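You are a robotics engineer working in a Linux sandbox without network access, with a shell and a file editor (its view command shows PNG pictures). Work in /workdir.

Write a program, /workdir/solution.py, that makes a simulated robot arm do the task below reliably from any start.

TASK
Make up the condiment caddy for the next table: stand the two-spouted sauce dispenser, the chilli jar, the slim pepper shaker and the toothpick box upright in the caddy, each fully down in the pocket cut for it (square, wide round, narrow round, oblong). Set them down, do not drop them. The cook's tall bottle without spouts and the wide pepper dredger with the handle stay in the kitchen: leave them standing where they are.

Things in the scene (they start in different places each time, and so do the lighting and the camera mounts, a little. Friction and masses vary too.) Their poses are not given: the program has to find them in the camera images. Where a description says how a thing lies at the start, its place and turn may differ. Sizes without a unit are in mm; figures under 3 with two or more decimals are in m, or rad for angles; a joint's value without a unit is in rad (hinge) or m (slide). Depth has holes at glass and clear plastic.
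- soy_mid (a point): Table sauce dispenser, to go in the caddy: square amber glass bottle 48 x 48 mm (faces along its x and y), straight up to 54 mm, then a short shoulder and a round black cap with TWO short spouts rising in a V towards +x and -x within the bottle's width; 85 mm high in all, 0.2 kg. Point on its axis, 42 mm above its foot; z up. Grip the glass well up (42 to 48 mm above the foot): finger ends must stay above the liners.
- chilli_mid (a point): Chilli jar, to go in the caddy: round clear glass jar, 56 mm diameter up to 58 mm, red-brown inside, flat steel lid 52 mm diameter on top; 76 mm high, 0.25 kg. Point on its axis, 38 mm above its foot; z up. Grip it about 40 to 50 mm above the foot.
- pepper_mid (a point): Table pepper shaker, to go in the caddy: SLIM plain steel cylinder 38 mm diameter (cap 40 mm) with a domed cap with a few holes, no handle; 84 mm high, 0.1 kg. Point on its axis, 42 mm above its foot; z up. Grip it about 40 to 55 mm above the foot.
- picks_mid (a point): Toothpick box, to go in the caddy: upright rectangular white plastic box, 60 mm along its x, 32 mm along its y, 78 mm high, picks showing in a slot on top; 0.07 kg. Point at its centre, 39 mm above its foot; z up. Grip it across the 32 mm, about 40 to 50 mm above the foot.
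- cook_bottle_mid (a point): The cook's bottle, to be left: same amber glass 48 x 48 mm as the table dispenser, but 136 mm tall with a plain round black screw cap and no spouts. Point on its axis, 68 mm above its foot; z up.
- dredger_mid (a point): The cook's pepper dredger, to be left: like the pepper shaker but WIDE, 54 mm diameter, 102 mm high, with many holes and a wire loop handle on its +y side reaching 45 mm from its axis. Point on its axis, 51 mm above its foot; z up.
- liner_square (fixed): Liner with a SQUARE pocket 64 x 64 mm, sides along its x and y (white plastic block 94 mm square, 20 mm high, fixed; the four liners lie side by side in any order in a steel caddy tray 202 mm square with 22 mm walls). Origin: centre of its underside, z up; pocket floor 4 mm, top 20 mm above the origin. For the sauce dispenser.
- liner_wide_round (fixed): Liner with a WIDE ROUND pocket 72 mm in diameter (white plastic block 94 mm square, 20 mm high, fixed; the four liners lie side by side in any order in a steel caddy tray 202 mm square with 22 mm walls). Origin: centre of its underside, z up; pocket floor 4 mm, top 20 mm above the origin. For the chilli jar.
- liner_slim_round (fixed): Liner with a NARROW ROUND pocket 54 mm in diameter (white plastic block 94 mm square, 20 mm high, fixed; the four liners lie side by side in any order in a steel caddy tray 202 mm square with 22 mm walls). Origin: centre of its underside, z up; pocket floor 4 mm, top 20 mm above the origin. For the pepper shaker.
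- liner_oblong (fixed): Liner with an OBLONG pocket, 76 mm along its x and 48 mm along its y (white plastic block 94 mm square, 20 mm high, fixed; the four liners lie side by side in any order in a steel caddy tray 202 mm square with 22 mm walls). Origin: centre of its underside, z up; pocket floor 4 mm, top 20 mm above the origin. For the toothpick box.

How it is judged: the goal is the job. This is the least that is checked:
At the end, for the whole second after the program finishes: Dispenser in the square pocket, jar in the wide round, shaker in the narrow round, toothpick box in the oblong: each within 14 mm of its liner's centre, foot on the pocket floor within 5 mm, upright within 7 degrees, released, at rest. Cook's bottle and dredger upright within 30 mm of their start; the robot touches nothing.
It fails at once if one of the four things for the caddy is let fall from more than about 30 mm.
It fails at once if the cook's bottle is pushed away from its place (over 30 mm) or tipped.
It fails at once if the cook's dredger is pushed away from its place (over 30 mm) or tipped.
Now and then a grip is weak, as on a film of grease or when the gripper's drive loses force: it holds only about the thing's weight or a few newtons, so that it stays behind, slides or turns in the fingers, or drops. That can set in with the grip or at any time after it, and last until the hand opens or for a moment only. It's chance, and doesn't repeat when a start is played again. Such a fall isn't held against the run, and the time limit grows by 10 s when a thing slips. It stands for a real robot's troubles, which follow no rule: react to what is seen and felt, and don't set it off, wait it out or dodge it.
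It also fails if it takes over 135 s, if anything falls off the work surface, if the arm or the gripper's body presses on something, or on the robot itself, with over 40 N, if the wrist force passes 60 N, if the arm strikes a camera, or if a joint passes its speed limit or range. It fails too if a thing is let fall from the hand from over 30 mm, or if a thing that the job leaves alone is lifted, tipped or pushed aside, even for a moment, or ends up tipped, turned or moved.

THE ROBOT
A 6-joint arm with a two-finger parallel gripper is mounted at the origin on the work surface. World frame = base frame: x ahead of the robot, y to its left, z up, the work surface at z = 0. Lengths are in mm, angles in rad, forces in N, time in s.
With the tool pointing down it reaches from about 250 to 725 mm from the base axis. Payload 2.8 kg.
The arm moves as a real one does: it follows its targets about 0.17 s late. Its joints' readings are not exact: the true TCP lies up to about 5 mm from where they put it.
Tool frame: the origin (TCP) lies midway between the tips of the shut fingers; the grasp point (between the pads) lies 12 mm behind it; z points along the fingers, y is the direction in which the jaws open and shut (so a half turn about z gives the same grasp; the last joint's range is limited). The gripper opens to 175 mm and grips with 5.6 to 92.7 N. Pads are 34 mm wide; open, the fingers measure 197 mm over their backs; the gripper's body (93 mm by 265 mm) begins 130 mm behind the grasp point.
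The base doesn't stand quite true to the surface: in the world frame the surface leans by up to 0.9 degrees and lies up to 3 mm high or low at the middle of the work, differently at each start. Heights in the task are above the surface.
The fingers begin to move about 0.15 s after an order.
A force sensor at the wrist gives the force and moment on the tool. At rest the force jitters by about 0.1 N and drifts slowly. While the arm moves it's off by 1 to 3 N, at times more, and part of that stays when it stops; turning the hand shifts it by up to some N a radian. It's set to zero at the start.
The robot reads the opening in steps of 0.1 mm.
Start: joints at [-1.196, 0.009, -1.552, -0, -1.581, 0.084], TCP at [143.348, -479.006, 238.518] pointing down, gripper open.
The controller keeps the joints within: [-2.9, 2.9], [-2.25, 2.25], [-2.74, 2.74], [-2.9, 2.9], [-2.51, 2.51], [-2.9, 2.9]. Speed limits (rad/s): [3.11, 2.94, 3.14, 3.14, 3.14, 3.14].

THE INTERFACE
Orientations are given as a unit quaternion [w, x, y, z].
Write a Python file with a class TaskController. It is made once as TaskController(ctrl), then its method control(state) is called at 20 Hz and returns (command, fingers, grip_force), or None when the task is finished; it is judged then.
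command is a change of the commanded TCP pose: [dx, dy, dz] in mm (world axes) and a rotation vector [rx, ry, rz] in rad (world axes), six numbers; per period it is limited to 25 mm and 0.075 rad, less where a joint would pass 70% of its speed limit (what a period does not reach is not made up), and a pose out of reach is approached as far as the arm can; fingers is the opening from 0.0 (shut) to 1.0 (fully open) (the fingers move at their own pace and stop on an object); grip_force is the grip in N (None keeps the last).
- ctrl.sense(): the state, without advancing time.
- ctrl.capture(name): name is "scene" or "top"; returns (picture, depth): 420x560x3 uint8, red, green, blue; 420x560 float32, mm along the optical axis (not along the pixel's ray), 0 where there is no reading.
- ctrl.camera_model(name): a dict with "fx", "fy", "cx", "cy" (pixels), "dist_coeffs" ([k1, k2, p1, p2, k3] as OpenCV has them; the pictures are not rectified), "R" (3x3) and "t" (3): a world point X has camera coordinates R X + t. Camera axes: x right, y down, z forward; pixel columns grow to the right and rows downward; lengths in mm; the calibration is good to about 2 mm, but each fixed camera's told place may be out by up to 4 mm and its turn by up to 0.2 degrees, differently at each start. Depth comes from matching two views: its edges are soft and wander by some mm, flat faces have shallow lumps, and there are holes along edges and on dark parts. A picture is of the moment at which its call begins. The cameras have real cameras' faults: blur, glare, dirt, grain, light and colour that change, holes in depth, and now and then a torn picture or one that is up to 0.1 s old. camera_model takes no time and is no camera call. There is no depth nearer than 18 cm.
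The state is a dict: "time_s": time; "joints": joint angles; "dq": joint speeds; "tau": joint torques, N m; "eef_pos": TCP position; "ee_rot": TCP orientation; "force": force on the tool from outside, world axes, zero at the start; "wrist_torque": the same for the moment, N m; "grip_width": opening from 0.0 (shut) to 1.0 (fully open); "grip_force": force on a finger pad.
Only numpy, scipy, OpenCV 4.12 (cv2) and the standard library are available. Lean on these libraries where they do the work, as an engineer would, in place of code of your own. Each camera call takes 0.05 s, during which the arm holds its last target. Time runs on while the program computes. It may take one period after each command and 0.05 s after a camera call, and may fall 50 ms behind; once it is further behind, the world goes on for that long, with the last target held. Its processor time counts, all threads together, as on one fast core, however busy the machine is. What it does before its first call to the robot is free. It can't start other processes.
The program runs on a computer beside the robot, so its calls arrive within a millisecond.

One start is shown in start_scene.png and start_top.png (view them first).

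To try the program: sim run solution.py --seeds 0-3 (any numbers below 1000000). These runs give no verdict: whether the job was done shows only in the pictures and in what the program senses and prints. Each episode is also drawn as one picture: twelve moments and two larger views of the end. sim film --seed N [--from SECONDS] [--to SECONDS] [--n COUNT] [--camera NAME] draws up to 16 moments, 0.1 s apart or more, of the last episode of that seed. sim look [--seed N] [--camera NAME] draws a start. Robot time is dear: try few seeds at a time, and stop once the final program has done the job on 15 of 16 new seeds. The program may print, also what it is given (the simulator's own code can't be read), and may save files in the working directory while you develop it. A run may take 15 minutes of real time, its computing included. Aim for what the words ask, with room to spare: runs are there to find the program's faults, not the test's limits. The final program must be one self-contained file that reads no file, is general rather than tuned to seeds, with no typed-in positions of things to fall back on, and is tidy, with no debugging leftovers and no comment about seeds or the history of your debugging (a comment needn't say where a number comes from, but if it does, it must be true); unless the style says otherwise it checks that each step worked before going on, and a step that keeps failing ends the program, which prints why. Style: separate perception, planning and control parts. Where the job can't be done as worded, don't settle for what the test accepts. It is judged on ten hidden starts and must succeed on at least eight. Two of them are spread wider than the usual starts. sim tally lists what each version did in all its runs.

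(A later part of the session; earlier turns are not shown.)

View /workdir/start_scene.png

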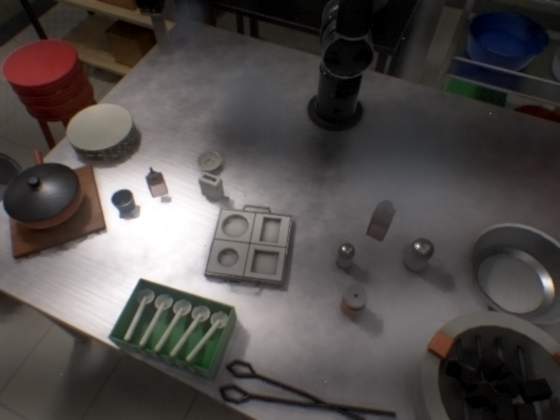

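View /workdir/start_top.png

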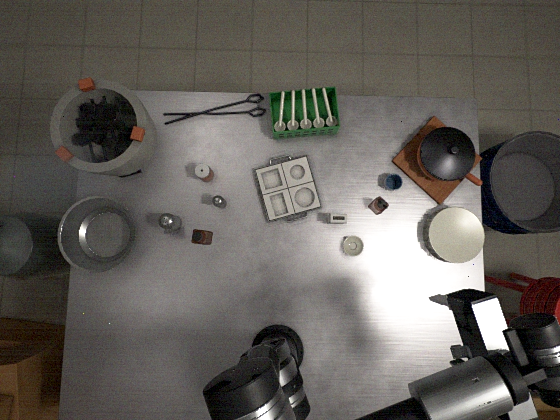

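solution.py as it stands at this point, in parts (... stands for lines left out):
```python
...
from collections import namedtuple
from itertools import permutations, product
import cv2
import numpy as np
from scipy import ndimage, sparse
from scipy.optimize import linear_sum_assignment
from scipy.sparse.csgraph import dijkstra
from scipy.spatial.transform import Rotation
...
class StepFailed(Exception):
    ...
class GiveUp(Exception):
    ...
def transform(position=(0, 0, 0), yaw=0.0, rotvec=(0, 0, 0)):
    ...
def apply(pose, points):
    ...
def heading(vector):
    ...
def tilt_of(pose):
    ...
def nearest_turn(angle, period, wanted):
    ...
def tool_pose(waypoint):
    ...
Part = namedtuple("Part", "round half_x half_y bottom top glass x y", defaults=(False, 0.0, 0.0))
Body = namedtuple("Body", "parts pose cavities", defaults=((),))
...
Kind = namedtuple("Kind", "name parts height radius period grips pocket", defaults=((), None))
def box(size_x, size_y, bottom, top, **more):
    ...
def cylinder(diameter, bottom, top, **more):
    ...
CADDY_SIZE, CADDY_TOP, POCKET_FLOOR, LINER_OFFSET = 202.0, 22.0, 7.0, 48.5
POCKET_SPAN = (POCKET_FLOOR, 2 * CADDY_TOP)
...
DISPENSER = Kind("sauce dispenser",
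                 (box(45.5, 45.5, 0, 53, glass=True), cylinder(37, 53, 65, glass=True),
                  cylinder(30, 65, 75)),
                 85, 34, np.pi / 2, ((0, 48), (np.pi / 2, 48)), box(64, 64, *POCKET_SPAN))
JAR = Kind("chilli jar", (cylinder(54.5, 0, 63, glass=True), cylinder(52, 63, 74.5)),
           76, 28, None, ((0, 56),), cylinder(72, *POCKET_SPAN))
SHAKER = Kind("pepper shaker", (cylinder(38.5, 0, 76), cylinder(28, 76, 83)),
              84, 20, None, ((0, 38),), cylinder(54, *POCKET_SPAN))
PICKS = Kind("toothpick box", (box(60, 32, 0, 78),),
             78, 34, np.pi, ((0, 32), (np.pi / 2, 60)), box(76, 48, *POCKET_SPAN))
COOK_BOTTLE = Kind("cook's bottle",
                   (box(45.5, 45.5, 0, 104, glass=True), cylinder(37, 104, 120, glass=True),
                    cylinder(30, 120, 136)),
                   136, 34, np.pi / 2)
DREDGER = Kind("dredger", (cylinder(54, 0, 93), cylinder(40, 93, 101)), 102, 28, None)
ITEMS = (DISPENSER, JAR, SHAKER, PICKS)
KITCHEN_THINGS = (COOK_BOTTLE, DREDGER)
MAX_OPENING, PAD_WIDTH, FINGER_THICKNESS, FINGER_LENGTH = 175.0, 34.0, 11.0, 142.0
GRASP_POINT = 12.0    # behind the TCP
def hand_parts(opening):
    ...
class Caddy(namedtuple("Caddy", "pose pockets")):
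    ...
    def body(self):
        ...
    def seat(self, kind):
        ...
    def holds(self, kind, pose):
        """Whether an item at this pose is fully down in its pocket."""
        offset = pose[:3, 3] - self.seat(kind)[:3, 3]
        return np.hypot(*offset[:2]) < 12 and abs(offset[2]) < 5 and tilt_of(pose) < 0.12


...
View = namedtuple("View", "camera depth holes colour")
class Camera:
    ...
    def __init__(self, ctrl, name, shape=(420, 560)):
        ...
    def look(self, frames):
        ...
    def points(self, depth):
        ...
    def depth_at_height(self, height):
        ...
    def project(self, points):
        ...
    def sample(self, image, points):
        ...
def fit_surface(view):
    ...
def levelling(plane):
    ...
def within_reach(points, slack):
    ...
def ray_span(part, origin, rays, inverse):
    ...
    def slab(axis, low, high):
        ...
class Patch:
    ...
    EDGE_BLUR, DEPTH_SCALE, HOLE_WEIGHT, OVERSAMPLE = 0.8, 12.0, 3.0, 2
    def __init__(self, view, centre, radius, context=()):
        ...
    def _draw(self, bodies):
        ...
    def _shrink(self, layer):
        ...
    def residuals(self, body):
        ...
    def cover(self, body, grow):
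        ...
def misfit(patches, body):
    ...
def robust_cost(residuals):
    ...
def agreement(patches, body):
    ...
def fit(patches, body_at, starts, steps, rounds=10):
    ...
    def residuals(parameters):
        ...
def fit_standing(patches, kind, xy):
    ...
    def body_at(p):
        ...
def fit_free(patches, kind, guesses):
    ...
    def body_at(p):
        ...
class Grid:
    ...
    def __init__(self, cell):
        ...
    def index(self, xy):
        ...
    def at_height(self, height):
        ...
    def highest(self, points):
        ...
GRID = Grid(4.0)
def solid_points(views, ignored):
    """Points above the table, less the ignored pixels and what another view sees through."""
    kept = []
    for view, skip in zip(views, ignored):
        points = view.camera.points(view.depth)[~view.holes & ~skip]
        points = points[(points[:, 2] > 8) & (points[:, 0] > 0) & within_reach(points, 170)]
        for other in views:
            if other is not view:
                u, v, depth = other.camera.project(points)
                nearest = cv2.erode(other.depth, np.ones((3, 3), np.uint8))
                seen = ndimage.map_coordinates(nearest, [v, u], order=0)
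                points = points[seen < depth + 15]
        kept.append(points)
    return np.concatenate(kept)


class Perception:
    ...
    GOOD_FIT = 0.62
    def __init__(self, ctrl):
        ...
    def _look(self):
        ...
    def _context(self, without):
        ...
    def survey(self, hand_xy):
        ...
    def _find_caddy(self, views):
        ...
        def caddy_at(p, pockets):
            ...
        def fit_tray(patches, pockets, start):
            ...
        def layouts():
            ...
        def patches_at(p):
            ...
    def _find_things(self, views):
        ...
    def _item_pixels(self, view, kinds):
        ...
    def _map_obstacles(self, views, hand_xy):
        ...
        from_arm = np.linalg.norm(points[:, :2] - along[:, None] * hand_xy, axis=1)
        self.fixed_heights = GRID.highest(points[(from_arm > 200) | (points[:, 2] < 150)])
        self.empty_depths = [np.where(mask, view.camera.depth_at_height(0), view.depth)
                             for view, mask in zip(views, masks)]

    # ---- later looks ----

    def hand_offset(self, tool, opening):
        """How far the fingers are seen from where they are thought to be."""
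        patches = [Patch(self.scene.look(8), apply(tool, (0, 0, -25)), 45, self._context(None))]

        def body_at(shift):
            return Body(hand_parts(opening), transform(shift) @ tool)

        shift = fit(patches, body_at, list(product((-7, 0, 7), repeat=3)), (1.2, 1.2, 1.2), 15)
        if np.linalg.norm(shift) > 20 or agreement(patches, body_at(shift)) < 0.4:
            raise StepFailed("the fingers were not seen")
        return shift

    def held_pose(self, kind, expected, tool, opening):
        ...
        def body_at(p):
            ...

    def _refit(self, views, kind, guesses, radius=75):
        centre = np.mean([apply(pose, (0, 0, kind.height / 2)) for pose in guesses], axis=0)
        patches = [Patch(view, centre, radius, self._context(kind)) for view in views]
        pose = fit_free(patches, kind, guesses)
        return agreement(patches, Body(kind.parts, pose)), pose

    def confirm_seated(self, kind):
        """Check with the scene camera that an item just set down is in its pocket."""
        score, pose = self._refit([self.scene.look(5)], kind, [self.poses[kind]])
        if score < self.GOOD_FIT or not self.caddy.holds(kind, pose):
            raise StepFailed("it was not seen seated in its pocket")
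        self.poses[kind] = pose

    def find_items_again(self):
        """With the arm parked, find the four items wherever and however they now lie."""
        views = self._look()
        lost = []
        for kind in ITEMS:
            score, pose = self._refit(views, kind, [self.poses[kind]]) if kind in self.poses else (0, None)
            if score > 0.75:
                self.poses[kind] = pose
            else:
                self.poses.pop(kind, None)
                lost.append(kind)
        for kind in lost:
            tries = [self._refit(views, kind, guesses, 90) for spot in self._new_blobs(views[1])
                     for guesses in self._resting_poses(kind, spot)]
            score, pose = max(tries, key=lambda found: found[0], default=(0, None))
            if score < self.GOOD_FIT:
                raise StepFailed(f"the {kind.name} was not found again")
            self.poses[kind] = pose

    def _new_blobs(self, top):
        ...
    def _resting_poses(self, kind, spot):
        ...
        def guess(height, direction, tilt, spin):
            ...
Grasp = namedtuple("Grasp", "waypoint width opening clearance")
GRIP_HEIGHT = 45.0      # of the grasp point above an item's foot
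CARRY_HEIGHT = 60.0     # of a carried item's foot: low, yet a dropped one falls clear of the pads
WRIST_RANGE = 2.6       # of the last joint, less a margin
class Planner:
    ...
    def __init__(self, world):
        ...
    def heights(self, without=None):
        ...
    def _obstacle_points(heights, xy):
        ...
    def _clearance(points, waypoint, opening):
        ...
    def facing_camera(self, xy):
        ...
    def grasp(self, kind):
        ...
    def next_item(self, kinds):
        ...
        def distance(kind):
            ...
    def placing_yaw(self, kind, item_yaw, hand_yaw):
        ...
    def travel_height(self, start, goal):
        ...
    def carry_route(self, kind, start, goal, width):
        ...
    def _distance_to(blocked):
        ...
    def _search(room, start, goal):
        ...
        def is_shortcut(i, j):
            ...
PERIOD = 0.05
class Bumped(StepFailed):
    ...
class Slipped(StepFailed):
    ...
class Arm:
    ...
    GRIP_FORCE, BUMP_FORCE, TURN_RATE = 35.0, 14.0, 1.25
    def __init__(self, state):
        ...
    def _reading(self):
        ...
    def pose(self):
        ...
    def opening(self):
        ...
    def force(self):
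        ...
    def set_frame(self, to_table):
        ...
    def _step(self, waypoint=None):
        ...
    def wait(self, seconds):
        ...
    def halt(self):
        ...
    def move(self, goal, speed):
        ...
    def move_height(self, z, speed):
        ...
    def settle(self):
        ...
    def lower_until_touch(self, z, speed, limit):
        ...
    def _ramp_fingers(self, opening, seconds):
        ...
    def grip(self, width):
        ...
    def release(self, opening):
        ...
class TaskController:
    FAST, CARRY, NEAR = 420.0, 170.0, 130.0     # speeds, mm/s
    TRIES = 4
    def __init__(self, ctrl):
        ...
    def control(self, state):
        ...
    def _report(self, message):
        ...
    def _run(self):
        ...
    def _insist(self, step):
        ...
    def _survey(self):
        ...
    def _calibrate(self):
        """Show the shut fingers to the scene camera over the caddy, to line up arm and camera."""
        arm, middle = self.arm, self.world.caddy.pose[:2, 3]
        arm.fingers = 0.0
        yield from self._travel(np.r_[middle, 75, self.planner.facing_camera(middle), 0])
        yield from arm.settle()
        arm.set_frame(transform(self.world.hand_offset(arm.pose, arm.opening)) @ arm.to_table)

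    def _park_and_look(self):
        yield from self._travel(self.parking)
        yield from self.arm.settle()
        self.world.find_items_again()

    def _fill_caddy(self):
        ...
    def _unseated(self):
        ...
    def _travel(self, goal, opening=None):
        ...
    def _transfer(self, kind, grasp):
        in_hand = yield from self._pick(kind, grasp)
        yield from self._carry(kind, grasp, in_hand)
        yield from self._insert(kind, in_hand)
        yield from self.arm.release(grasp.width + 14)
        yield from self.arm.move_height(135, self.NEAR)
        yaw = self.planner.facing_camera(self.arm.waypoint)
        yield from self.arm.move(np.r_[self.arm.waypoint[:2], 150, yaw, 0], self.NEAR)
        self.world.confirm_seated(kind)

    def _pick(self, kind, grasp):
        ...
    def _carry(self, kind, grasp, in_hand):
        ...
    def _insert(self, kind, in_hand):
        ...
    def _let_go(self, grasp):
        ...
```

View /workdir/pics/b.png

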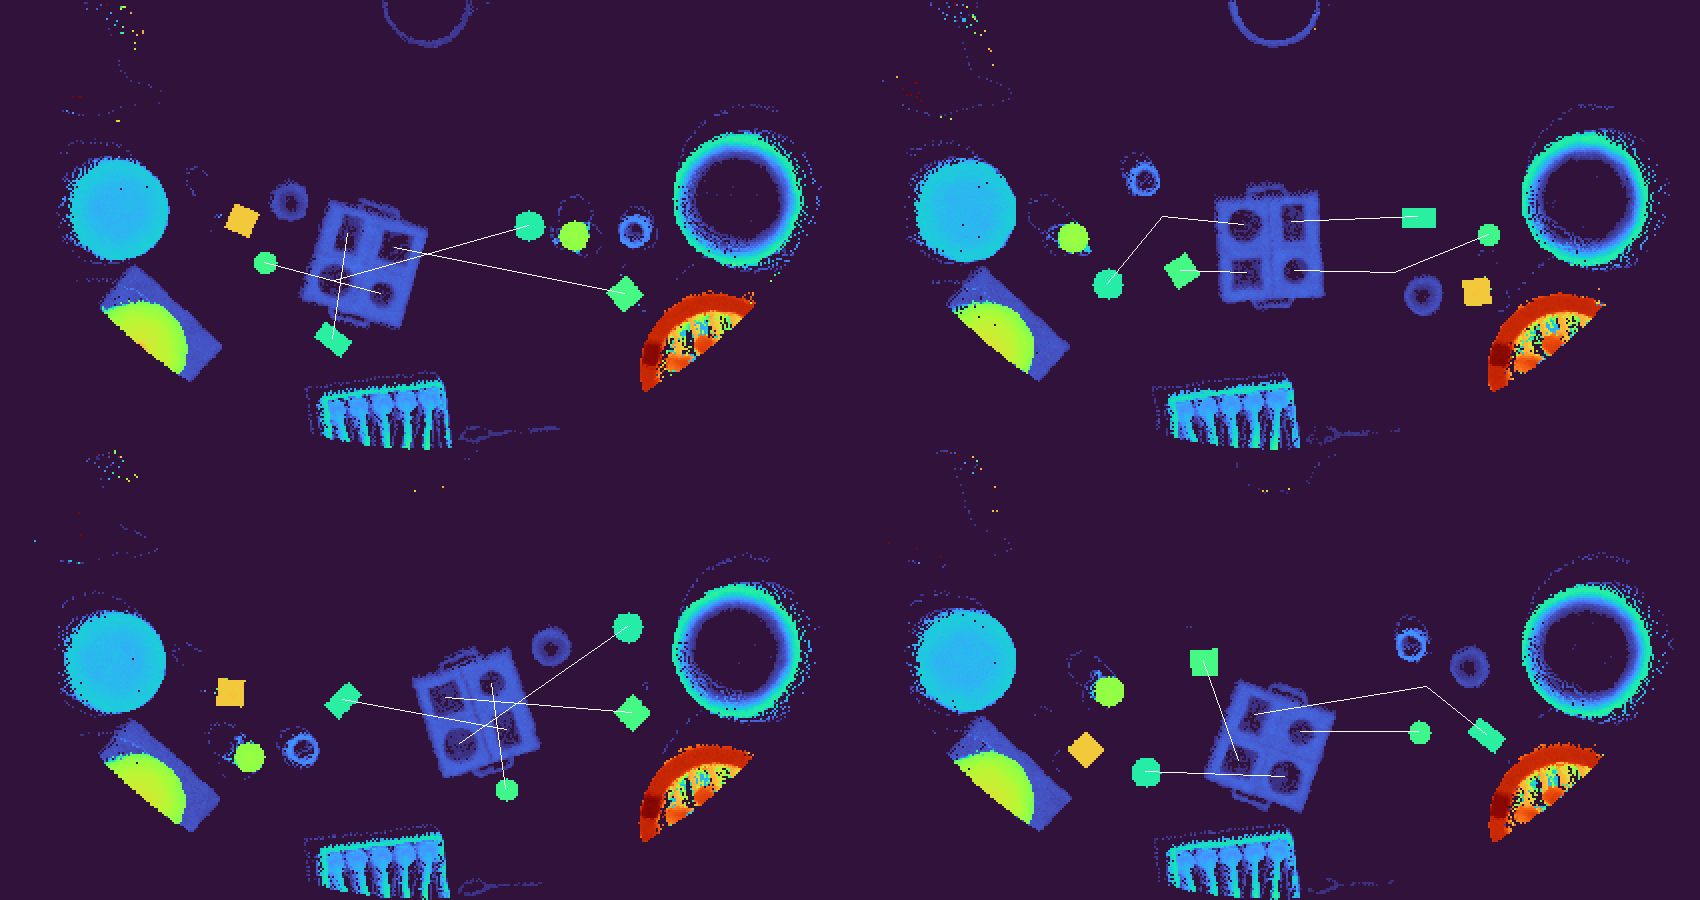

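```bash
cd /workdir; python3 - <<'E'
s=open('solution.py').read()
s=s.replace('''    """Points above the table, less the ignored pixels and what another view sees through."""''','''    """Points above the table, less the ignored pixels and the false points of soft edges."""''')
s=s.replace('''        points = view.camera.points(view.depth)[~view.holes & ~skip]
''','''        depth = np.where(view.holes, np.float32(1e4), view.depth)
        on_edge = depth > cv2.erode(depth, np.ones((3, 3), np.uint8)) + 18
        points = view.camera.points(view.depth)[~(view.holes | on_edge | skip)]
''')
s=s.replace('''abs(offset[2]) < 5 and tilt_of(pose) < 0.12''','''abs(offset[2]) < 7 and tilt_of(pose) < 0.15''')
open('solution.py','w').write(s)
E
OMP_NUM_THREADS=1 python3 off.py | grep -E "Grasp|data"
cat > devtail.py <<'E'

# ---- development logging ----
import pickle, time, os
np.set_printoptions(precision=2,suppress=True,linewidth=200)
_Base=TaskController
class _Rec:
    def __init__(s,c): s.c=c; s.shots=[]
    def __getattr__(s,n): return getattr(s.c,n)
def _wrap(cls,name,show):
    f=getattr(cls,name)
    def g(self,*a,**k):
        r=f(self,*a,**k); show(self,a,r); return r
    setattr(cls,name,g)
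_LAST={}; _VIEWS=[]; _T=[0]
_ag=agreement
def agreement(p,b):
    _LAST['a']=_ag(p,b); return _LAST['a']
_wrap(Camera,'look',lambda s,a,r:_VIEWS.append((_T[0],s.name,r.depth,r.holes,r.colour)))
_wrap(Perception,'hand_offset',lambda s,a,r:print('   hand offset',r,'agree %.2f'%_LAST['a']))
def _h(s,a,r):
    if r is None: print('   held none %.2f'%_LAST['a']); return
    h=np.linalg.inv(a[2])@r; print('   held',h[:3,3],'swing %.3f agree %.2f w %.1f'%(np.arctan2(h[0,2],-h[2,2]),_LAST['a'],a[3]))
_wrap(Perception,'held_pose',_h)
_wrap(Perception,'find_items_again',lambda s,a,r:print('   again',[(k.name[:3],(s.poses[k][:3,3]-s.caddy.seat(k)[:3,3]).round(1).tolist(),round(float(tilt_of(s.poses[k])),2)) for k in ITEMS]))
_wrap(Perception,'confirm_seated',lambda s,a,r:print('   seated',s.poses[a[0]][:3,3]-s.caddy.seat(a[0])[:3,3],'tilt %.2f agree %.2f'%(tilt_of(s.poses[a[0]]),_LAST['a'])))
_lu=Arm.lower_until_touch
def _lu2(s,z,sp,l):
    r=yield from _lu(s,z,sp,l)
    if r or sp<10: print('   touch',r,'at %.1f (limit z %.1f)'%(s.pose[2,3],z))
    return r
Arm.lower_until_touch=_lu2
class TaskController(_Base):
    def __init__(s,c):
        super().__init__(c); s.log=[]; s.models={n:c.camera_model(n) for n in ('scene','top')}
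    def control(s,st):
        _T[0]=st['time_s']
        r=super().control(st); s.log.append((st,s.arm.waypoint.copy(),s.arm.fingers))
        if r is None:
            n='data/run_%d.pkl'%abs(s.models['top']['t'][0]*1000); print(n)
            pickle.dump(dict(log=s.log,views=_VIEWS,models=s.models,to_table=s.arm.to_table),open(n,'wb'))
        return r
E
cat solution.py devtail.py > dev.py; sim run dev.py --seeds 0-1
```

```text
data/g00.pkl t 1.2677572670000001 [ 527.21 -121.32] {'pepper shaker': (np.float64(48.5), np.float64(48.5)), 'chilli jar': (np.float64(48.5), np.float64(-48.5)), 'sauce dispenser': (np.float64(-48.5), np.float64(48.5)), 'toothpick box': (np.float64(-48.5), np.float64(-48.5))}
sauce dispenser Grasp(waypoint=array([586.15, 398.42,  33.  ,   0.71,   0.  ]), width=48, opening=74, clearance=np.float64(50.05985598466796)) 60.0 1 0.03 0.02
chilli jar Grasp(waypoint=array([450.44, 207.33,  33.  ,   1.05,   0.  ]), width=56, opening=82, clearance=np.float64(25.26511848288186)) 60.0 1 0.04 0.02
pepper shaker Grasp(waypoint=array([ 524.68, -320.97,   33.  ,    0.79,    0.  ]), width=38, opening=64, clearance=np.float64(47.219410828380745)) 60.0 1 0.07 0.02
toothpick box Grasp(waypoint=array([ 676.82, -185.79,   33.  ,    0.92,    0.  ]), width=32, opening=58, clearance=np.float64(15.149698257446289)) 60.0 1 0.03 0.02
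data/g01.pkl t 1.1484561330000003 [494.53 -11.78] {'pepper shaker': (np.float64(48.5), np.float64(48.5)), 'sauce dispenser': (np.float64(48.5), np.float64(-48.5)), 'toothpick box': (np.float64(-48.5), np.float64(48.5)), 'chilli jar': (np.float64(-48.5), np.float64(-48.5))}
sauce dispenser Grasp(waypoint=array([ 540.24, -188.42,   33.  ,    0.58,    0.  ]), width=48, opening=74, clearance=np.float64(31.581104007969554)) 60.0 1 0.02 0.02
chilli jar Grasp(waypoint=array([ 567.05, -335.16,   33.  ,    0.52,    0.  ]), width=56, opening=82, clearance=np.float64(62.82320003585471)) 60.0 2 0.07 0.02
pepper shaker Grasp(waypoint=array([468.42, 426.48,  33.  ,   0.26,   0.  ]), width=38, opening=64, clearance=np.float64(24.735711098707874)) 60.0 2 0.11 0.02
toothpick box Grasp(waypoint=array([432.54, 285.77,  33.  ,   1.58,   0.  ]), width=32, opening=58, clearance=np.float64(79.17978497898905)) 60.0 1 0.03 0.02
data/g02.pkl t 1.3573844860000008 [526.99 101.07] {'toothpick box': (np.float64(48.5), np.float64(48.5)), 'chilli jar': (np.float64(48.5), np.float64(-48.5)), 'pepper shaker': (np.float64(-48.5), np.float64(48.5)), 'sauce dispenser': (np.float64(-48.5), np.float64(-48.5))}
sauce dispenser Grasp(waypoint=array([524.07, 412.66,  33.  ,   0.79,   0.  ]), width=48, opening=74, clearance=np.float64(7.708201482747363)) 105.0 1 0.04 0.03
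chilli jar Grasp(waypoint=array([352.92, 404.48,  33.  ,   0.26,   0.  ]), width=56, opening=82, clearance=np.float64(39.73345775927938)) 60.0 1 0.08 0.02
pepper shaker Grasp(waypoint=array([677.74, 161.53,  33.  ,   0.26,   0.  ]), width=38, opening=64, clearance=np.float64(28.062987695814698)) 60.0 1 0.07 0.02
toothpick box Grasp(waypoint=array([ 499.23, -165.66,   33.  ,   -0.79,    0.  ]), width=32, opening=58, clearance=np.float64(80.11512560507401)) 60.0 1 0.02 0.02
data/g03.pkl t 1.37218397 [591.67 -11.54] {'chilli jar': (np.float64(48.5), np.float64(48.5)), 'sauce dispenser': (np.float64(48.5), np.float64(-48.5)), 'pepper shaker': (np.float64(-48.5), np.float64(48.5)), 'toothpick box': (np.float64(-48.5), np.float64(-48.5))}
sauce dispenser Grasp(waypoint=array([ 423.31, -143.62,   33.  ,    0.03,    0.  ]), width=48, opening=74, clearance=np.float64(36.09983826550559)) 60.0 1 0.02 0.02
chilli jar Grasp(waypoint=array([ 643.65, -258.69,   33.  ,    0.52,    0.  ]), width=56, opening=82, clearance=np.float64(61.11448977419674)) 60.0 1 0.07 0.02
pepper shaker Grasp(waypoint=array([563.02, 288.  ,  33.  ,   0.52,   0.  ]), width=38, opening=64, clearance=np.float64(52.40110091445967)) 60.0 1 0.09 0.02
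toothpick box Grasp(waypoint=array([568.91, 422.08,  33.  ,   0.9 ,   0.  ]), width=32, opening=58, clearance=np.float64(49.419894239472235)) 60.0 2 0.03 0.03
seed 0: ran (64.86 s, 1.86 s of it while the program computed)
  peaks (forces smoothed over 0.04 s; joint_speed as a share of its limit): {'wrist_N': 9.68, 'joint_speed': 0.38}
  printed:
       hand offset [ 2.21 -2.19 -0.81] agree 0.66
       held [-4.07  1.79 35.2 ] swing 0.040 agree 0.91 w 32.2
       touch True at 41.6 (limit z 37.2)
       seated [ 3.47 -0.04 -2.25] tilt 0.03 agree 0.97
    [ 21.5 s] toothpick box: in its pocket
       held [-2.3  -0.39 33.61] swing 0.038 agree 0.92 w 47.9
       touch True at 39.8 (limit z 35.6)
       seated [ 0.93  1.94 -1.24] tilt 0.01 agree 0.97
    [ 34.4 s] sauce dispenser: in its pocket
       held [-2.54 -0.46 33.22] swing 0.027 agree 0.93 w 37.8
       touch True at 40.9 (limit z 35.2)
       seated [0.89 0.58 0.25] tilt 0.01 agree 0.97
    [ 46.4 s] pepper shaker: in its pocket
       held [-1.22 -0.38 33.22] swing 0.028 agree 0.92 w 55.4
       touch True at 40.1 (limit z 35.2)
       seated [ 2.37  1.4  -1.92] tilt 0.00 agree 0.99
    [ 59.8 s] chilli jar: in its pocket
       again [('sau', [1.0, 1.9, -1.1], 0.01), ('chi', [2.4, 1.5, -2.0], 0.01), ('pep', [0.6, 0.7, 1.4], 0.01), ('too', [3.6, 0.9, -2.6], 0.02)]
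    [ 62.6 s] done: all four items are seen seated in their pockets
    data/run_13870.pkl
seed 1: ran (63.9 s, 1.75 s of it while the program computed)
  peaks (forces smoothed over 0.04 s; joint_speed as a share of its limit): {'wrist_N': 10.7, 'joint_speed': 0.43}
  printed:
       hand offset [ 4.46 -0.51 -7.26] agree 0.69
       held [-2.57 -0.04 34.66] swing 0.036 agree 0.91 w 37.8
       touch True at 41.5 (limit z 36.7)
       seated [ 2.75  1.62 -1.07] tilt 0.02 agree 0.99
    [ 16.9 s] pepper shaker: in its pocket
       held [-6.08  0.44 33.39] swing 0.084 agree 0.88 w 47.9
       touch True at 41.7 (limit z 35.8)
       seated [ 9.01  3.47 -0.07] tilt 0.09 agree 0.94
    [ 31.1 s] sauce dispenser: in its pocket
       held [-3.2  -0.45 33.16] swing 0.070 agree 0.95 w 31.8
       touch True at 41.1 (limit z 35.3)
       seated [ 1.04 -2.11 -1.7 ] tilt 0.03 agree 0.97
    [ 44.3 s] toothpick box: in its pocket
       held [-2.05  0.06 33.72] swing 0.030 agree 0.93 w 55.5
       touch True at 40.5 (limit z 35.7)
       seated [ 2.48  0.44 -0.93] tilt 0.01 agree 0.99
    [ 58.9 s] chilli jar: in its pocket
       again [('sau', [1.8, 1.1, -1.6], 0.02), ('chi', [2.4, 0.5, -0.5], 0.01), ('pep', [2.8, 0.6, -1.1], 0.01), ('too', [2.0, -1.0, -2.4], 0.0)]
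    [ 61.6 s] done: all four items are seen seated in their pockets
    data/run_27489.pkl
seed 0 drawn, picture: /workdir/pics/film_7_0.png
seed 1 drawn, picture: /workdir/pics/film_7_1.png
2 run
```

View /workdir/pics/film_7_1.png

```bash
cd /workdir; cat > v4.py <<'E'
import pickle,sys,numpy as np,cv2,solution as S
np.set_printoptions(precision=2,suppress=True,linewidth=200)
d=pickle.load(open(sys.argv[1],'rb'))
class F:
    def camera_model(s,n): return d['models'][n]
cam=S.Camera(F(),'scene'); ts=np.array([l[0]['time_s'] for l in d['log']]); out=[]
for t,n,D,H,I in d['views']:
    if n!='scene' or t<1: continue
    st=d['log'][abs(ts-t).argmin()][0]; p=st['eef_pos']
    if p[2]>120: continue
    u,v,_=cam.project(p); u,v=int(u),int(v); sl=np.s_[v-35:v+35,u-30:u+30]
    Z=cam.points(D)[...,2]; zc=cv2.applyColorMap(np.clip((Z+10)*1.3,0,255).astype(np.uint8),cv2.COLORMAP_TURBO); zc[H]=0
    out.append(np.vstack([cv2.resize(cv2.convertScaleAbs(I[sl][...,::-1],alpha=1.5),None,fx=6,fy=6,interpolation=cv2.INTER_CUBIC),cv2.resize(zc[sl],None,fx=6,fy=6,interpolation=0)]))
cv2.imwrite('pics/b.png',np.hstack(out))
if len(sys.argv)>2:
  for st,w,f in d['log']:
    if float(sys.argv[2])<st['time_s']<float(sys.argv[3]): print('%.2f'%st['time_s'],w,S.apply(d['to_table'],st['eef_pos']),st['force'],st['wrist_torque'],'%.1f %.1f %.1f'%(f,st['grip_width']*175,st['grip_force']))
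E
python3 v4.py data/run_27489.pkl 19.5 30.5 | awk 'NR%2==0'
```

View /workdir/pics/b.png

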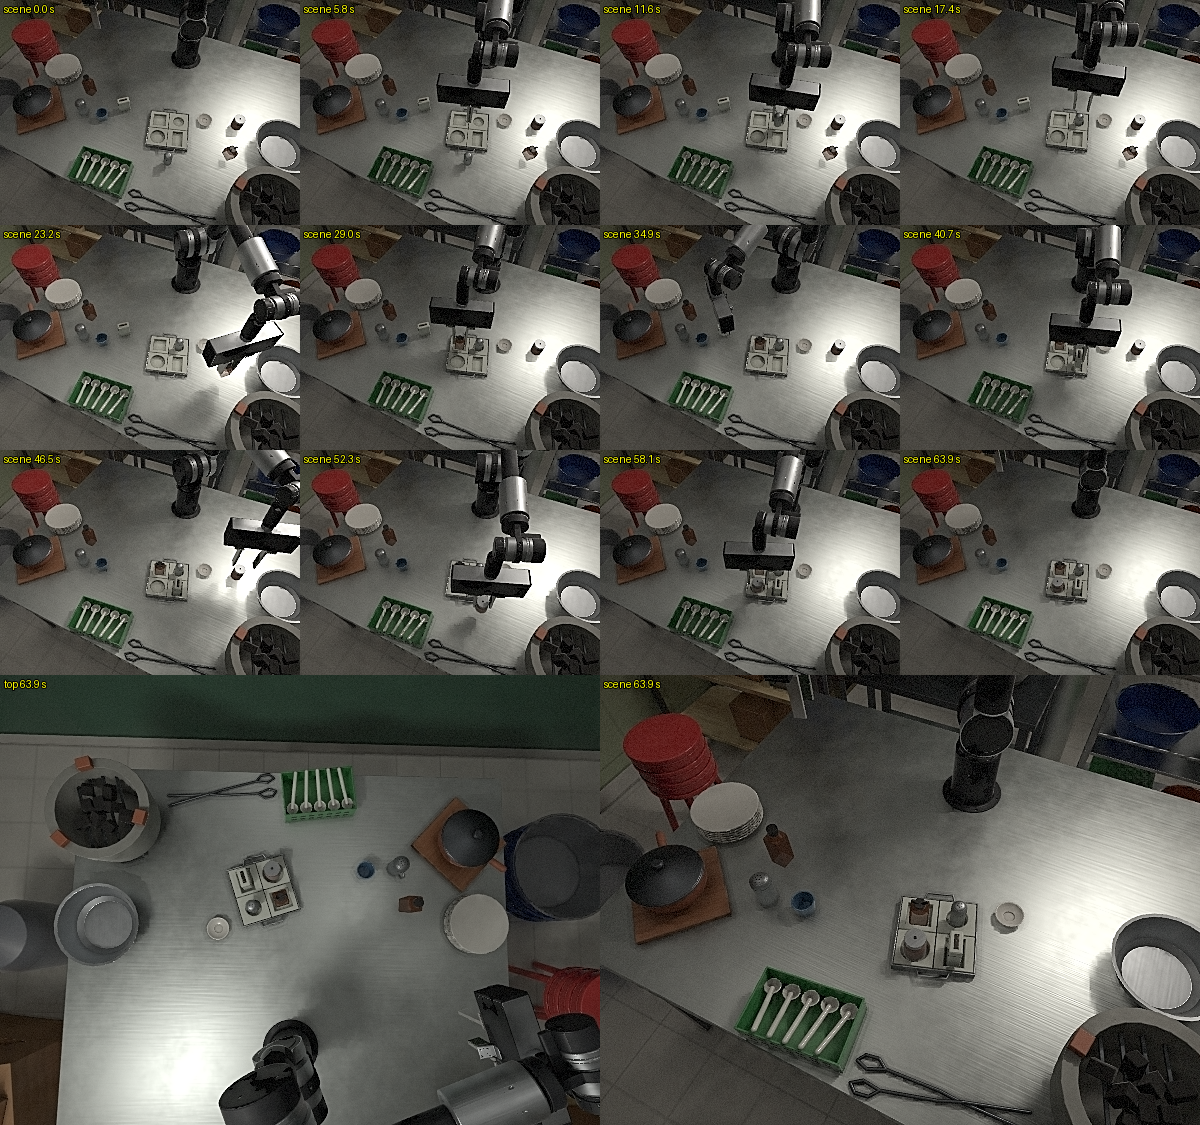

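```text
19.60 [524.17 412.61  94.76   0.79   0.  ] [523.81 413.41 105.01] [-0.43  4.56  0.9 ] [ 0.01 -0.01  0.07] 74.0 74.0 0.0
19.70 [524.17 412.61  85.94   0.79   0.  ] [523.91 413.5  100.75] [-0.91  4.25  1.01] [ 0.02 -0.01  0.08] 74.0 74.0 0.0
19.80 [524.17 412.61  77.12   0.79   0.  ] [523.75 413.34  93.45] [0.26 4.3  0.36] [ 0.02 -0.02  0.06] 74.0 74.0 0.0
19.90 [524.17 412.61  68.29   0.79   0.  ] [523.56 413.16  84.86] [-0.37  4.92  0.19] [-0.   -0.    0.07] 74.0 74.0 0.0
20.00 [524.17 412.61  59.47   0.79   0.  ] [523.53 413.13  76.15] [-0.44  4.75 -0.04] [0.   0.   0.08] 74.0 74.0 0.0
20.10 [524.17 412.61  50.65   0.79   0.  ] [523.52 413.26  67.45] [-0.59  5.26 -0.24] [0.01 0.   0.07] 74.0 74.0 0.0
20.20 [524.17 412.61  41.99   0.79   0.  ] [523.56 413.29  58.75] [-0.55  5.35  0.55] [ 0.   -0.01  0.08] 74.0 74.0 0.0
20.30 [524.17 412.61  35.53   0.79   0.  ] [523.59 413.31  50.01] [-0.48  4.74 -0.41] [0.01 0.   0.06] 74.0 74.0 0.0
20.40 [524.17 412.61  33.16   0.79   0.  ] [523.51 413.21  41.7 ] [-0.57  4.67 -0.53] [ 0.   -0.    0.06] 74.0 74.0 0.0
20.50 [524.17 412.61  33.     0.79   0.  ] [523.34 413.04  35.46] [-0.31  4.78 -0.61] [ 0.01 -0.    0.08] 74.0 74.0 0.0
20.60 [524.17 412.61  33.     0.79   0.  ] [523.39 413.07  32.58] [-0.53  4.42 -0.24] [ 0.   -0.02  0.07] 74.0 74.0 0.0
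20.70 [524.17 412.61  33.     0.79   0.  ] [523.64 413.33  31.98] [-0.29  4.41  0.45] [ 0.02 -0.03  0.07] 74.0 74.0 0.0
20.80 [524.17 412.61  33.     0.79   0.  ] [523.78 413.43  31.89] [-0.47  4.3   0.41] [-0.   -0.02  0.06] 66.9 74.0 0.0
20.90 [524.17 412.61  33.     0.79   0.  ] [523.76 413.42  31.8 ] [-0.49  4.19  0.3 ] [ 0.   -0.04  0.07] 59.8 74.0 0.0
21.00 [524.17 412.61  33.     0.79   0.  ] [523.75 413.39  31.74] [-0.47  4.42  0.33] [ 0.02 -0.01  0.06] 52.7 68.7 0.0
21.10 [524.17 412.61  33.     0.79   0.  ] [523.71 413.37  31.7 ] [-0.45  4.33  0.34] [ 0.02 -0.02  0.05] 45.6 61.8 0.0
21.20 [524.17 412.61  33.     0.79   0.  ] [523.67 413.32  31.53] [-0.23  4.46  0.07] [-0.   -0.02  0.06] 0.0 54.7 0.0
21.30 [524.17 412.61  33.     0.79   0.  ] [523.66 413.35  31.44] [-0.52  4.42  0.67] [-0.03  0.02  0.07] 0.0 47.9 35.6
21.40 [524.17 412.61  33.     0.79   0.  ] [523.66 413.35  31.43] [-0.31  4.6   0.8 ] [-0.01 -0.02  0.07] 0.0 47.9 35.0
21.50 [524.17 412.61  33.     0.79   0.  ] [523.67 413.34  31.44] [-0.43  4.52  0.91] [ 0.02 -0.01  0.06] 0.0 47.9 35.0
21.60 [524.17 412.61  33.     0.79   0.  ] [523.67 413.34  31.43] [-0.39  4.52  0.8 ] [-0.01 -0.02  0.06] 0.0 47.9 35.0
21.70 [524.17 412.61  34.19   0.79   0.  ] [523.67 413.33  31.43] [-0.36  4.51  0.9 ] [-0.   -0.    0.06] 0.0 47.9 35.0
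21.80 [524.17 412.61  40.19   0.79   0.  ] [523.65 413.36  31.42] [-0.38  4.53  0.9 ] [ 0.   -0.    0.06] 0.0 47.9 35.0
21.90 [524.17 412.61  51.     0.79   0.  ] [523.59 413.29  31.43] [0.44 5.34 0.07] [ 0.17 -0.22  0.07] 0.0 47.9 35.0
22.00 [524.17 412.61  63.     0.79   0.  ] [521.66 411.63  34.26] [-0.91  4.26 -4.91] [-0.05  0.07  0.08] 0.0 47.9 35.0
22.10 [524.17 412.61  75.     0.79   0.  ] [522.12 412.18  45.  ] [-0.4   5.15 -3.25] [ 0.01 -0.03  0.08] 0.0 47.9 35.0
22.20 [524.17 412.61  85.81   0.79   0.  ] [523.23 413.35  58.83] [-0.09  4.55 -2.51] [ 0.02 -0.03  0.07] 0.0 47.9 35.0
22.30 [524.17 412.61  91.81   0.79   0.  ] [523.6  413.85  71.75] [-0.01  4.85 -2.07] [ 0.01 -0.03  0.07] 0.0 47.9 35.0
22.40 [524.17 412.61  93.     0.79   0.  ] [523.71 414.11  82.17] [-0.6   4.92 -1.81] [ 0.  -0.   0.1] 0.0 47.9 35.0
22.50 [524.17 412.61  93.     0.79   0.  ] [523.7  414.17  88.29] [-0.64  4.66 -1.46] [ 0.02 -0.01  0.07] 0.0 47.9 35.0
22.60 [524.17 412.61  93.     0.79   0.  ] [523.38 413.92  90.29] [-0.49  5.16 -2.18] [ 0.01 -0.02  0.08] 0.0 47.9 35.0
22.70 [524.35 410.95  93.     0.79   0.  ] [523.06 413.64  90.6 ] [-0.5   4.82 -2.68] [ 0.   -0.    0.07] 0.0 47.9 35.0
22.80 [525.3  402.57  93.     0.78   0.  ] [523.01 413.6   90.83] [-0.39  5.09 -3.05] [-0.   -0.    0.07] 0.0 47.9 35.0
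22.90 [526.99 387.46  93.     0.76   0.  ] [523.47 412.21  92.27] [ 0.11  6.74 -1.9 ] [ 0.25 -0.06  0.08] 0.0 47.9 35.0
23.00 [528.88 370.69  93.     0.74   0.  ] [523.48 403.26  92.11] [-0.84  6.46 -2.1 ] [0.18 0.04 0.08] 0.0 47.9 35.0
23.10 [530.77 353.92  93.     0.72   0.  ] [525.31 389.12  91.68] [-0.91  5.54 -3.79] [ 0.07 -0.    0.07] 0.0 47.9 35.0
23.20 [532.65 337.15  93.     0.7    0.  ] [527.7  372.78  91.92] [ 0.67  4.99 -2.7 ] [ 0.01 -0.02  0.09] 0.0 47.9 35.0
23.30 [534.54 320.38  93.     0.68   0.  ] [530.   356.14  92.1 ] [-0.12  4.96 -1.9 ] [ 0.   -0.03  0.08] 0.0 47.9 35.0
23.40 [536.42 303.61  93.     0.66   0.  ] [531.98 339.55  91.97] [-0.44  4.41 -2.51] [-0.01 -0.    0.06] 0.0 47.9 35.0
23.50 [538.31 286.84  93.     0.64   0.  ] [533.81 323.    91.75] [ 0.02  4.31 -3.23] [ 0.01 -0.02  0.07] 0.0 47.9 35.0
23.60 [540.2  270.08  93.     0.62   0.  ] [535.61 306.46  91.59] [-0.26  4.43 -2.31] [ 0.   -0.01  0.08] 0.0 47.9 35.0
23.70 [542.08 253.31  93.     0.6    0.  ] [537.62 289.62  91.55] [ 0.04  5.06 -2.69] [-0.01 -0.02  0.06] 0.0 47.9 35.0
23.80 [543.97 236.54  93.     0.58   0.  ] [539.59 272.8   91.53] [ 0.25  4.01 -2.68] [ 0.   -0.03  0.08] 0.0 47.9 35.0
23.90 [545.85 219.77  93.     0.56   0.  ] [541.52 255.98  91.52] [-0.15  4.6  -2.3 ] [-0.   -0.02  0.09] 0.0 47.9 35.0
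24.00 [547.74 203.    93.     0.54   0.  ] [543.44 239.18  91.51] [ 0.5   5.36 -2.7 ] [ 0.04 -0.02  0.06] 0.0 47.9 35.0
24.10 [549.63 186.23  93.     0.52   0.  ] [545.34 222.4   91.49] [-0.37  4.51 -2.43] [-0.01 -0.    0.06] 0.0 47.9 35.0
24.20 [551.51 169.46  93.     0.5    0.  ] [547.23 205.6   91.49] [-0.06  4.24 -2.17] [ 0.01 -0.02  0.08] 0.0 47.9 35.0
24.30 [553.4  152.69  93.     0.48   0.  ] [549.13 188.84  91.49] [ 0.63  4.01 -2.57] [0.03 0.   0.09] 0.0 47.9 35.0
24.40 [555.28 135.92  93.     0.46   0.  ] [551.02 172.05  91.47] [ 0.2   4.24 -2.98] [ 0.01 -0.02  0.07] 0.0 47.9 35.0
24.50 [557.17 119.15  93.     0.44   0.  ] [552.91 155.29  91.47] [ 1.36  4.22 -2.75] [ 0.03 -0.02  0.07] 0.0 47.9 35.0
24.60 [558.87 104.05  93.     0.42   0.  ] [554.8  138.52  91.47] [-0.09  4.27 -2.84] [-0.01 -0.02  0.07] 0.0 47.9 35.0
24.70 [559.81  95.66  93.     0.41   0.  ] [556.65 121.99  91.47] [ 0.5   4.62 -2.91] [-0.05 -0.02  0.07] 0.0 47.9 35.0
24.80 [560.    94.    93.     0.41   0.  ] [558.22 107.65  91.48] [ 0.81  3.19 -3.03] [-0.17 -0.03  0.07] 0.0 47.9 35.0
24.90 [558.72  92.93  93.     0.41   0.  ] [559.14  98.93  91.47] [ 0.91  3.09 -2.99] [-0.14 -0.05  0.07] 0.0 47.9 35.0
25.00 [552.28  87.54  93.     0.4    0.  ] [559.25  95.69  91.36] [ 1.18  3.99 -2.65] [-0.03 -0.06  0.08] 0.0 47.9 35.0
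25.10 [540.68  77.83  93.     0.38   0.  ] [557.18  93.51  91.  ] [ 2.19  5.14 -2.39] [ 0.12 -0.15  0.08] 0.0 47.9 35.0
25.20 [527.79  67.04  93.     0.36   0.  ] [550.57  88.18  90.64] [ 1.74  5.18 -2.64] [ 0.12 -0.15  0.06] 0.0 47.9 35.0
25.30 [514.91  56.26  93.     0.34   0.  ] [540.08  79.4   90.9 ] [ 1.15  4.61 -2.51] [ 0.06 -0.06  0.07] 0.0 47.9 35.0
25.40 [503.3   46.55  93.     0.32   0.  ] [528.16  69.26  91.43] [ 0.61  4.2  -2.2 ] [ 0.01 -0.03  0.06] 0.0 47.9 35.0
25.50 [496.86  41.16  93.     0.31   0.  ] [515.81  58.85  91.74] [ 0.28  3.72 -3.33] [-0.02  0.02  0.08] 0.0 47.9 35.0
25.60 [495.58  40.09  93.     0.31   0.  ] [505.01  49.83  92.06] [-0.44  3.07 -2.72] [-0.1   0.12  0.05] 0.0 47.9 35.0
25.70 [495.58  40.09  93.     0.31   0.  ] [498.75  44.13  92.37] [ 0.41  3.19 -2.64] [-0.1   0.09  0.07] 0.0 47.9 35.0
25.80 [495.58  40.09  93.     0.31   0.  ] [496.58  41.97  92.14] [ 0.25  3.82 -2.52] [-0.03  0.01  0.06] 0.0 47.9 35.0
25.90 [495.58  40.09  93.     0.31   0.  ] [495.72  41.39  91.46] [ 0.56  4.29 -2.88] [-0.   -0.01  0.07] 0.0 47.9 35.0
26.00 [495.58  40.09  93.     0.31   0.  ] [495.26  41.21  91.03] [ 0.86  4.02 -2.6 ] [ 0.01 -0.02  0.07] 0.0 47.9 35.0
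26.10 [495.58  40.09  93.     0.31   0.  ] [495.16  41.06  91.1 ] [ 0.91  3.87 -2.84] [ 0.01 -0.02  0.04] 0.0 47.9 35.0
26.20 [495.58  40.09  93.     0.31   0.  ] [495.32  40.85  91.55] [ 0.71  4.22 -2.81] [ 0.   -0.01  0.07] 0.0 47.9 35.0
26.30 [495.58  40.09  93.     0.31   0.  ] [495.54  40.46  92.02] [ 0.84  3.82 -2.72] [ 0.01 -0.01  0.05] 0.0 47.9 35.0
26.40 [495.58  40.09  93.     0.31   0.  ] [495.71  40.2   92.39] [ 0.74  3.98 -2.87] [ 0.03 -0.02  0.05] 0.0 47.9 35.0
26.50 [495.95  40.26  93.     0.31  -0.01] [495.86  39.96  92.71] [ 0.69  3.96 -3.02] [0.   0.   0.07] 0.0 47.9 35.0
26.90 [498.17  41.32  93.     0.31  -0.07] [495.17  39.53  93.15] [ 2.07  4.48 -2.12] [ 0.06 -0.21  0.06] 0.0 47.9 35.0
27.00 [498.53  41.5   92.78   0.31  -0.08] [495.69  38.66  92.27] [ 1.96  3.98 -2.77] [-0.04 -0.13  0.07] 0.0 47.9 35.0
27.10 [498.53  41.5   89.74   0.31  -0.08] [495.51  38.73  92.72] [-0.69  3.22 -2.68] [-0.07  0.26  0.07] 0.0 47.9 35.0
27.20 [498.53  41.5   82.57   0.31  -0.08] [496.94  39.52  93.74] [ 0.12  3.76 -1.41] [-0.05  0.2   0.06] 0.0 47.9 35.0
27.30 [498.53  41.5   74.22   0.31  -0.08] [498.51  40.29  90.8 ] [ 0.44  3.97 -1.65] [-0.04  0.17  0.06] 0.0 47.9 35.0
27.40 [498.53  41.5   67.05   0.31  -0.08] [499.01  40.69  84.85] [ 0.61  4.21 -1.6 ] [-0.05  0.19  0.07] 0.0 47.9 35.0
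27.50 [498.53  41.5   64.01   0.31  -0.08] [498.51  40.82  76.37] [ 0.29  3.85 -2.41] [-0.05  0.21  0.07] 0.0 47.9 35.0
27.60 [498.53  41.5   63.79   0.31  -0.08] [497.76  40.8   68.99] [ 0.68  3.95 -3.1 ] [-0.08  0.22  0.06] 0.0 47.9 35.0
27.70 [498.53  41.5   63.79   0.31  -0.08] [497.6   40.82  65.32] [ 0.64  3.83 -2.74] [-0.07  0.22  0.08] 0.0 47.9 35.0
27.80 [498.53  41.5   63.79   0.31  -0.08] [498.02  40.89  64.49] [ 0.42  3.98 -2.24] [-0.07  0.2   0.07] 0.0 47.9 35.0
27.90 [498.53  41.5   61.99   0.31  -0.08] [498.31  40.95  64.41] [ 0.56  4.05 -2.32] [-0.07  0.2   0.07] 0.0 47.9 35.0
28.00 [498.53  41.5   60.19   0.31  -0.08] [498.46  40.99  63.98] [ 0.59  3.91 -1.87] [-0.08  0.2   0.06] 0.0 47.9 35.0
28.10 [498.53  41.5   58.39   0.31  -0.08] [498.37  40.99  62.53] [ 0.84  4.08 -2.05] [-0.06  0.19  0.08] 0.0 47.9 35.0
28.20 [498.53  41.5   56.59   0.31  -0.08] [498.15  40.97  60.62] [ 0.64  4.14 -2.5 ] [-0.07  0.2   0.07] 0.0 47.9 35.0
28.30 [498.53  41.5   54.79   0.31  -0.08] [498.09  40.96  58.76] [ 0.69  3.84 -2.49] [-0.08  0.2   0.05] 0.0 47.9 35.0
28.40 [498.53  41.5   52.99   0.31  -0.08] [498.1   40.96  56.97] [ 0.71  3.57 -2.35] [-0.07  0.22  0.07] 0.0 47.9 35.0
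28.50 [498.53  41.5   51.19   0.31  -0.08] [498.09  40.95  55.17] [ 0.76  3.81 -2.05] [-0.08  0.2   0.08] 0.0 47.9 35.0
28.60 [498.53  41.5   49.39   0.31  -0.08] [498.11  40.94  53.4 ] [ 0.66  3.63 -2.32] [-0.05  0.21  0.08] 0.0 47.9 35.0
28.70 [498.53  41.5   47.59   0.31  -0.08] [498.11  40.94  51.59] [ 0.43  3.86 -2.66] [-0.06  0.2   0.07] 0.0 47.9 35.0
28.80 [498.53  41.5   45.79   0.31  -0.08] [498.12  40.94  49.79] [ 0.63  3.97 -2.14] [-0.05  0.19  0.06] 0.0 47.9 35.0
28.90 [498.53  41.5   44.49   0.31  -0.08] [498.12  40.93  48.  ] [ 0.59  4.09 -2.35] [-0.06  0.2   0.07] 0.0 47.9 35.0
29.00 [498.53  41.5   43.69   0.31  -0.08] [498.07  40.92  46.23] [ 0.82  4.22 -2.14] [-0.07  0.2   0.06] 0.0 47.9 35.0
29.10 [498.53  41.5   42.89   0.31  -0.08] [498.03  40.91  44.93] [ 0.7  4.2 -2.6] [-0.07  0.21  0.09] 0.0 47.9 35.0
29.20 [498.53  41.5   42.09   0.31  -0.08] [498.1   40.92  44.05] [ 0.61  4.04 -2.43] [-0.06  0.21  0.07] 0.0 47.9 35.0
29.30 [498.53  41.5   41.29   0.31  -0.08] [498.15  40.92  43.25] [ 0.23  4.06 -2.31] [-0.06  0.2   0.07] 0.0 47.9 35.0
29.40 [498.53  41.5   40.49   0.31  -0.08] [498.15  40.91  42.44] [ 0.25  4.11 -2.39] [-0.05  0.2   0.05] 0.0 47.9 35.0
29.50 [498.53  41.5   41.73   0.31  -0.08] [498.21  40.93  41.73] [-0.21  4.54  4.4 ] [0.12 0.44 0.07] 0.0 47.9 35.0
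29.60 [498.53  41.5   41.73   0.31  -0.08] [498.31  40.92  41.66] [-0.74  4.11  8.36] [-0.02  0.63  0.07] 62.0 47.9 35.0
29.70 [498.53  41.5   41.73   0.31  -0.08] [498.31  40.92  41.67] [-0.76  4.13  8.18] [-0.02  0.64  0.06] 62.0 47.9 35.0
29.80 [498.53  41.5   41.73   0.31  -0.08] [498.33  40.93  41.62] [0.58 3.91 0.55] [-0.04  0.13  0.06] 62.0 59.0 0.0
29.90 [498.53  41.5   42.96   0.31  -0.08] [498.32  40.93  41.62] [0.49 3.86 0.22] [-0.06  0.15  0.07] 62.0 61.6 0.0
30.00 [498.53  41.5   49.18   0.31  -0.08] [498.3   40.92  41.61] [0.5  3.89 0.15] [-0.06  0.14  0.07] 62.0 61.9 0.0
30.10 [498.53  41.5   60.38   0.31  -0.08] [497.4   40.81  41.76] [ 0.43  4.14 -1.01] [-0.05  0.14  0.06] 62.0 62.0 0.0
30.20 [498.53  41.5   72.82   0.31  -0.08] [495.94  40.64  46.93] [ 0.02  4.14 -1.62] [-0.05  0.18  0.06] 62.0 62.0 0.0
30.30 [498.53  41.5   85.26   0.31  -0.08] [497.18  40.93  58.38] [0.76 4.29 0.07] [-0.06  0.14  0.06] 62.0 62.0 0.0
30.40 [498.53  41.5   97.69   0.31  -0.08] [498.23  41.21  71.52] [ 1.05  4.31 -0.14] [-0.04  0.12  0.07] 62.0 62.0 0.0
```

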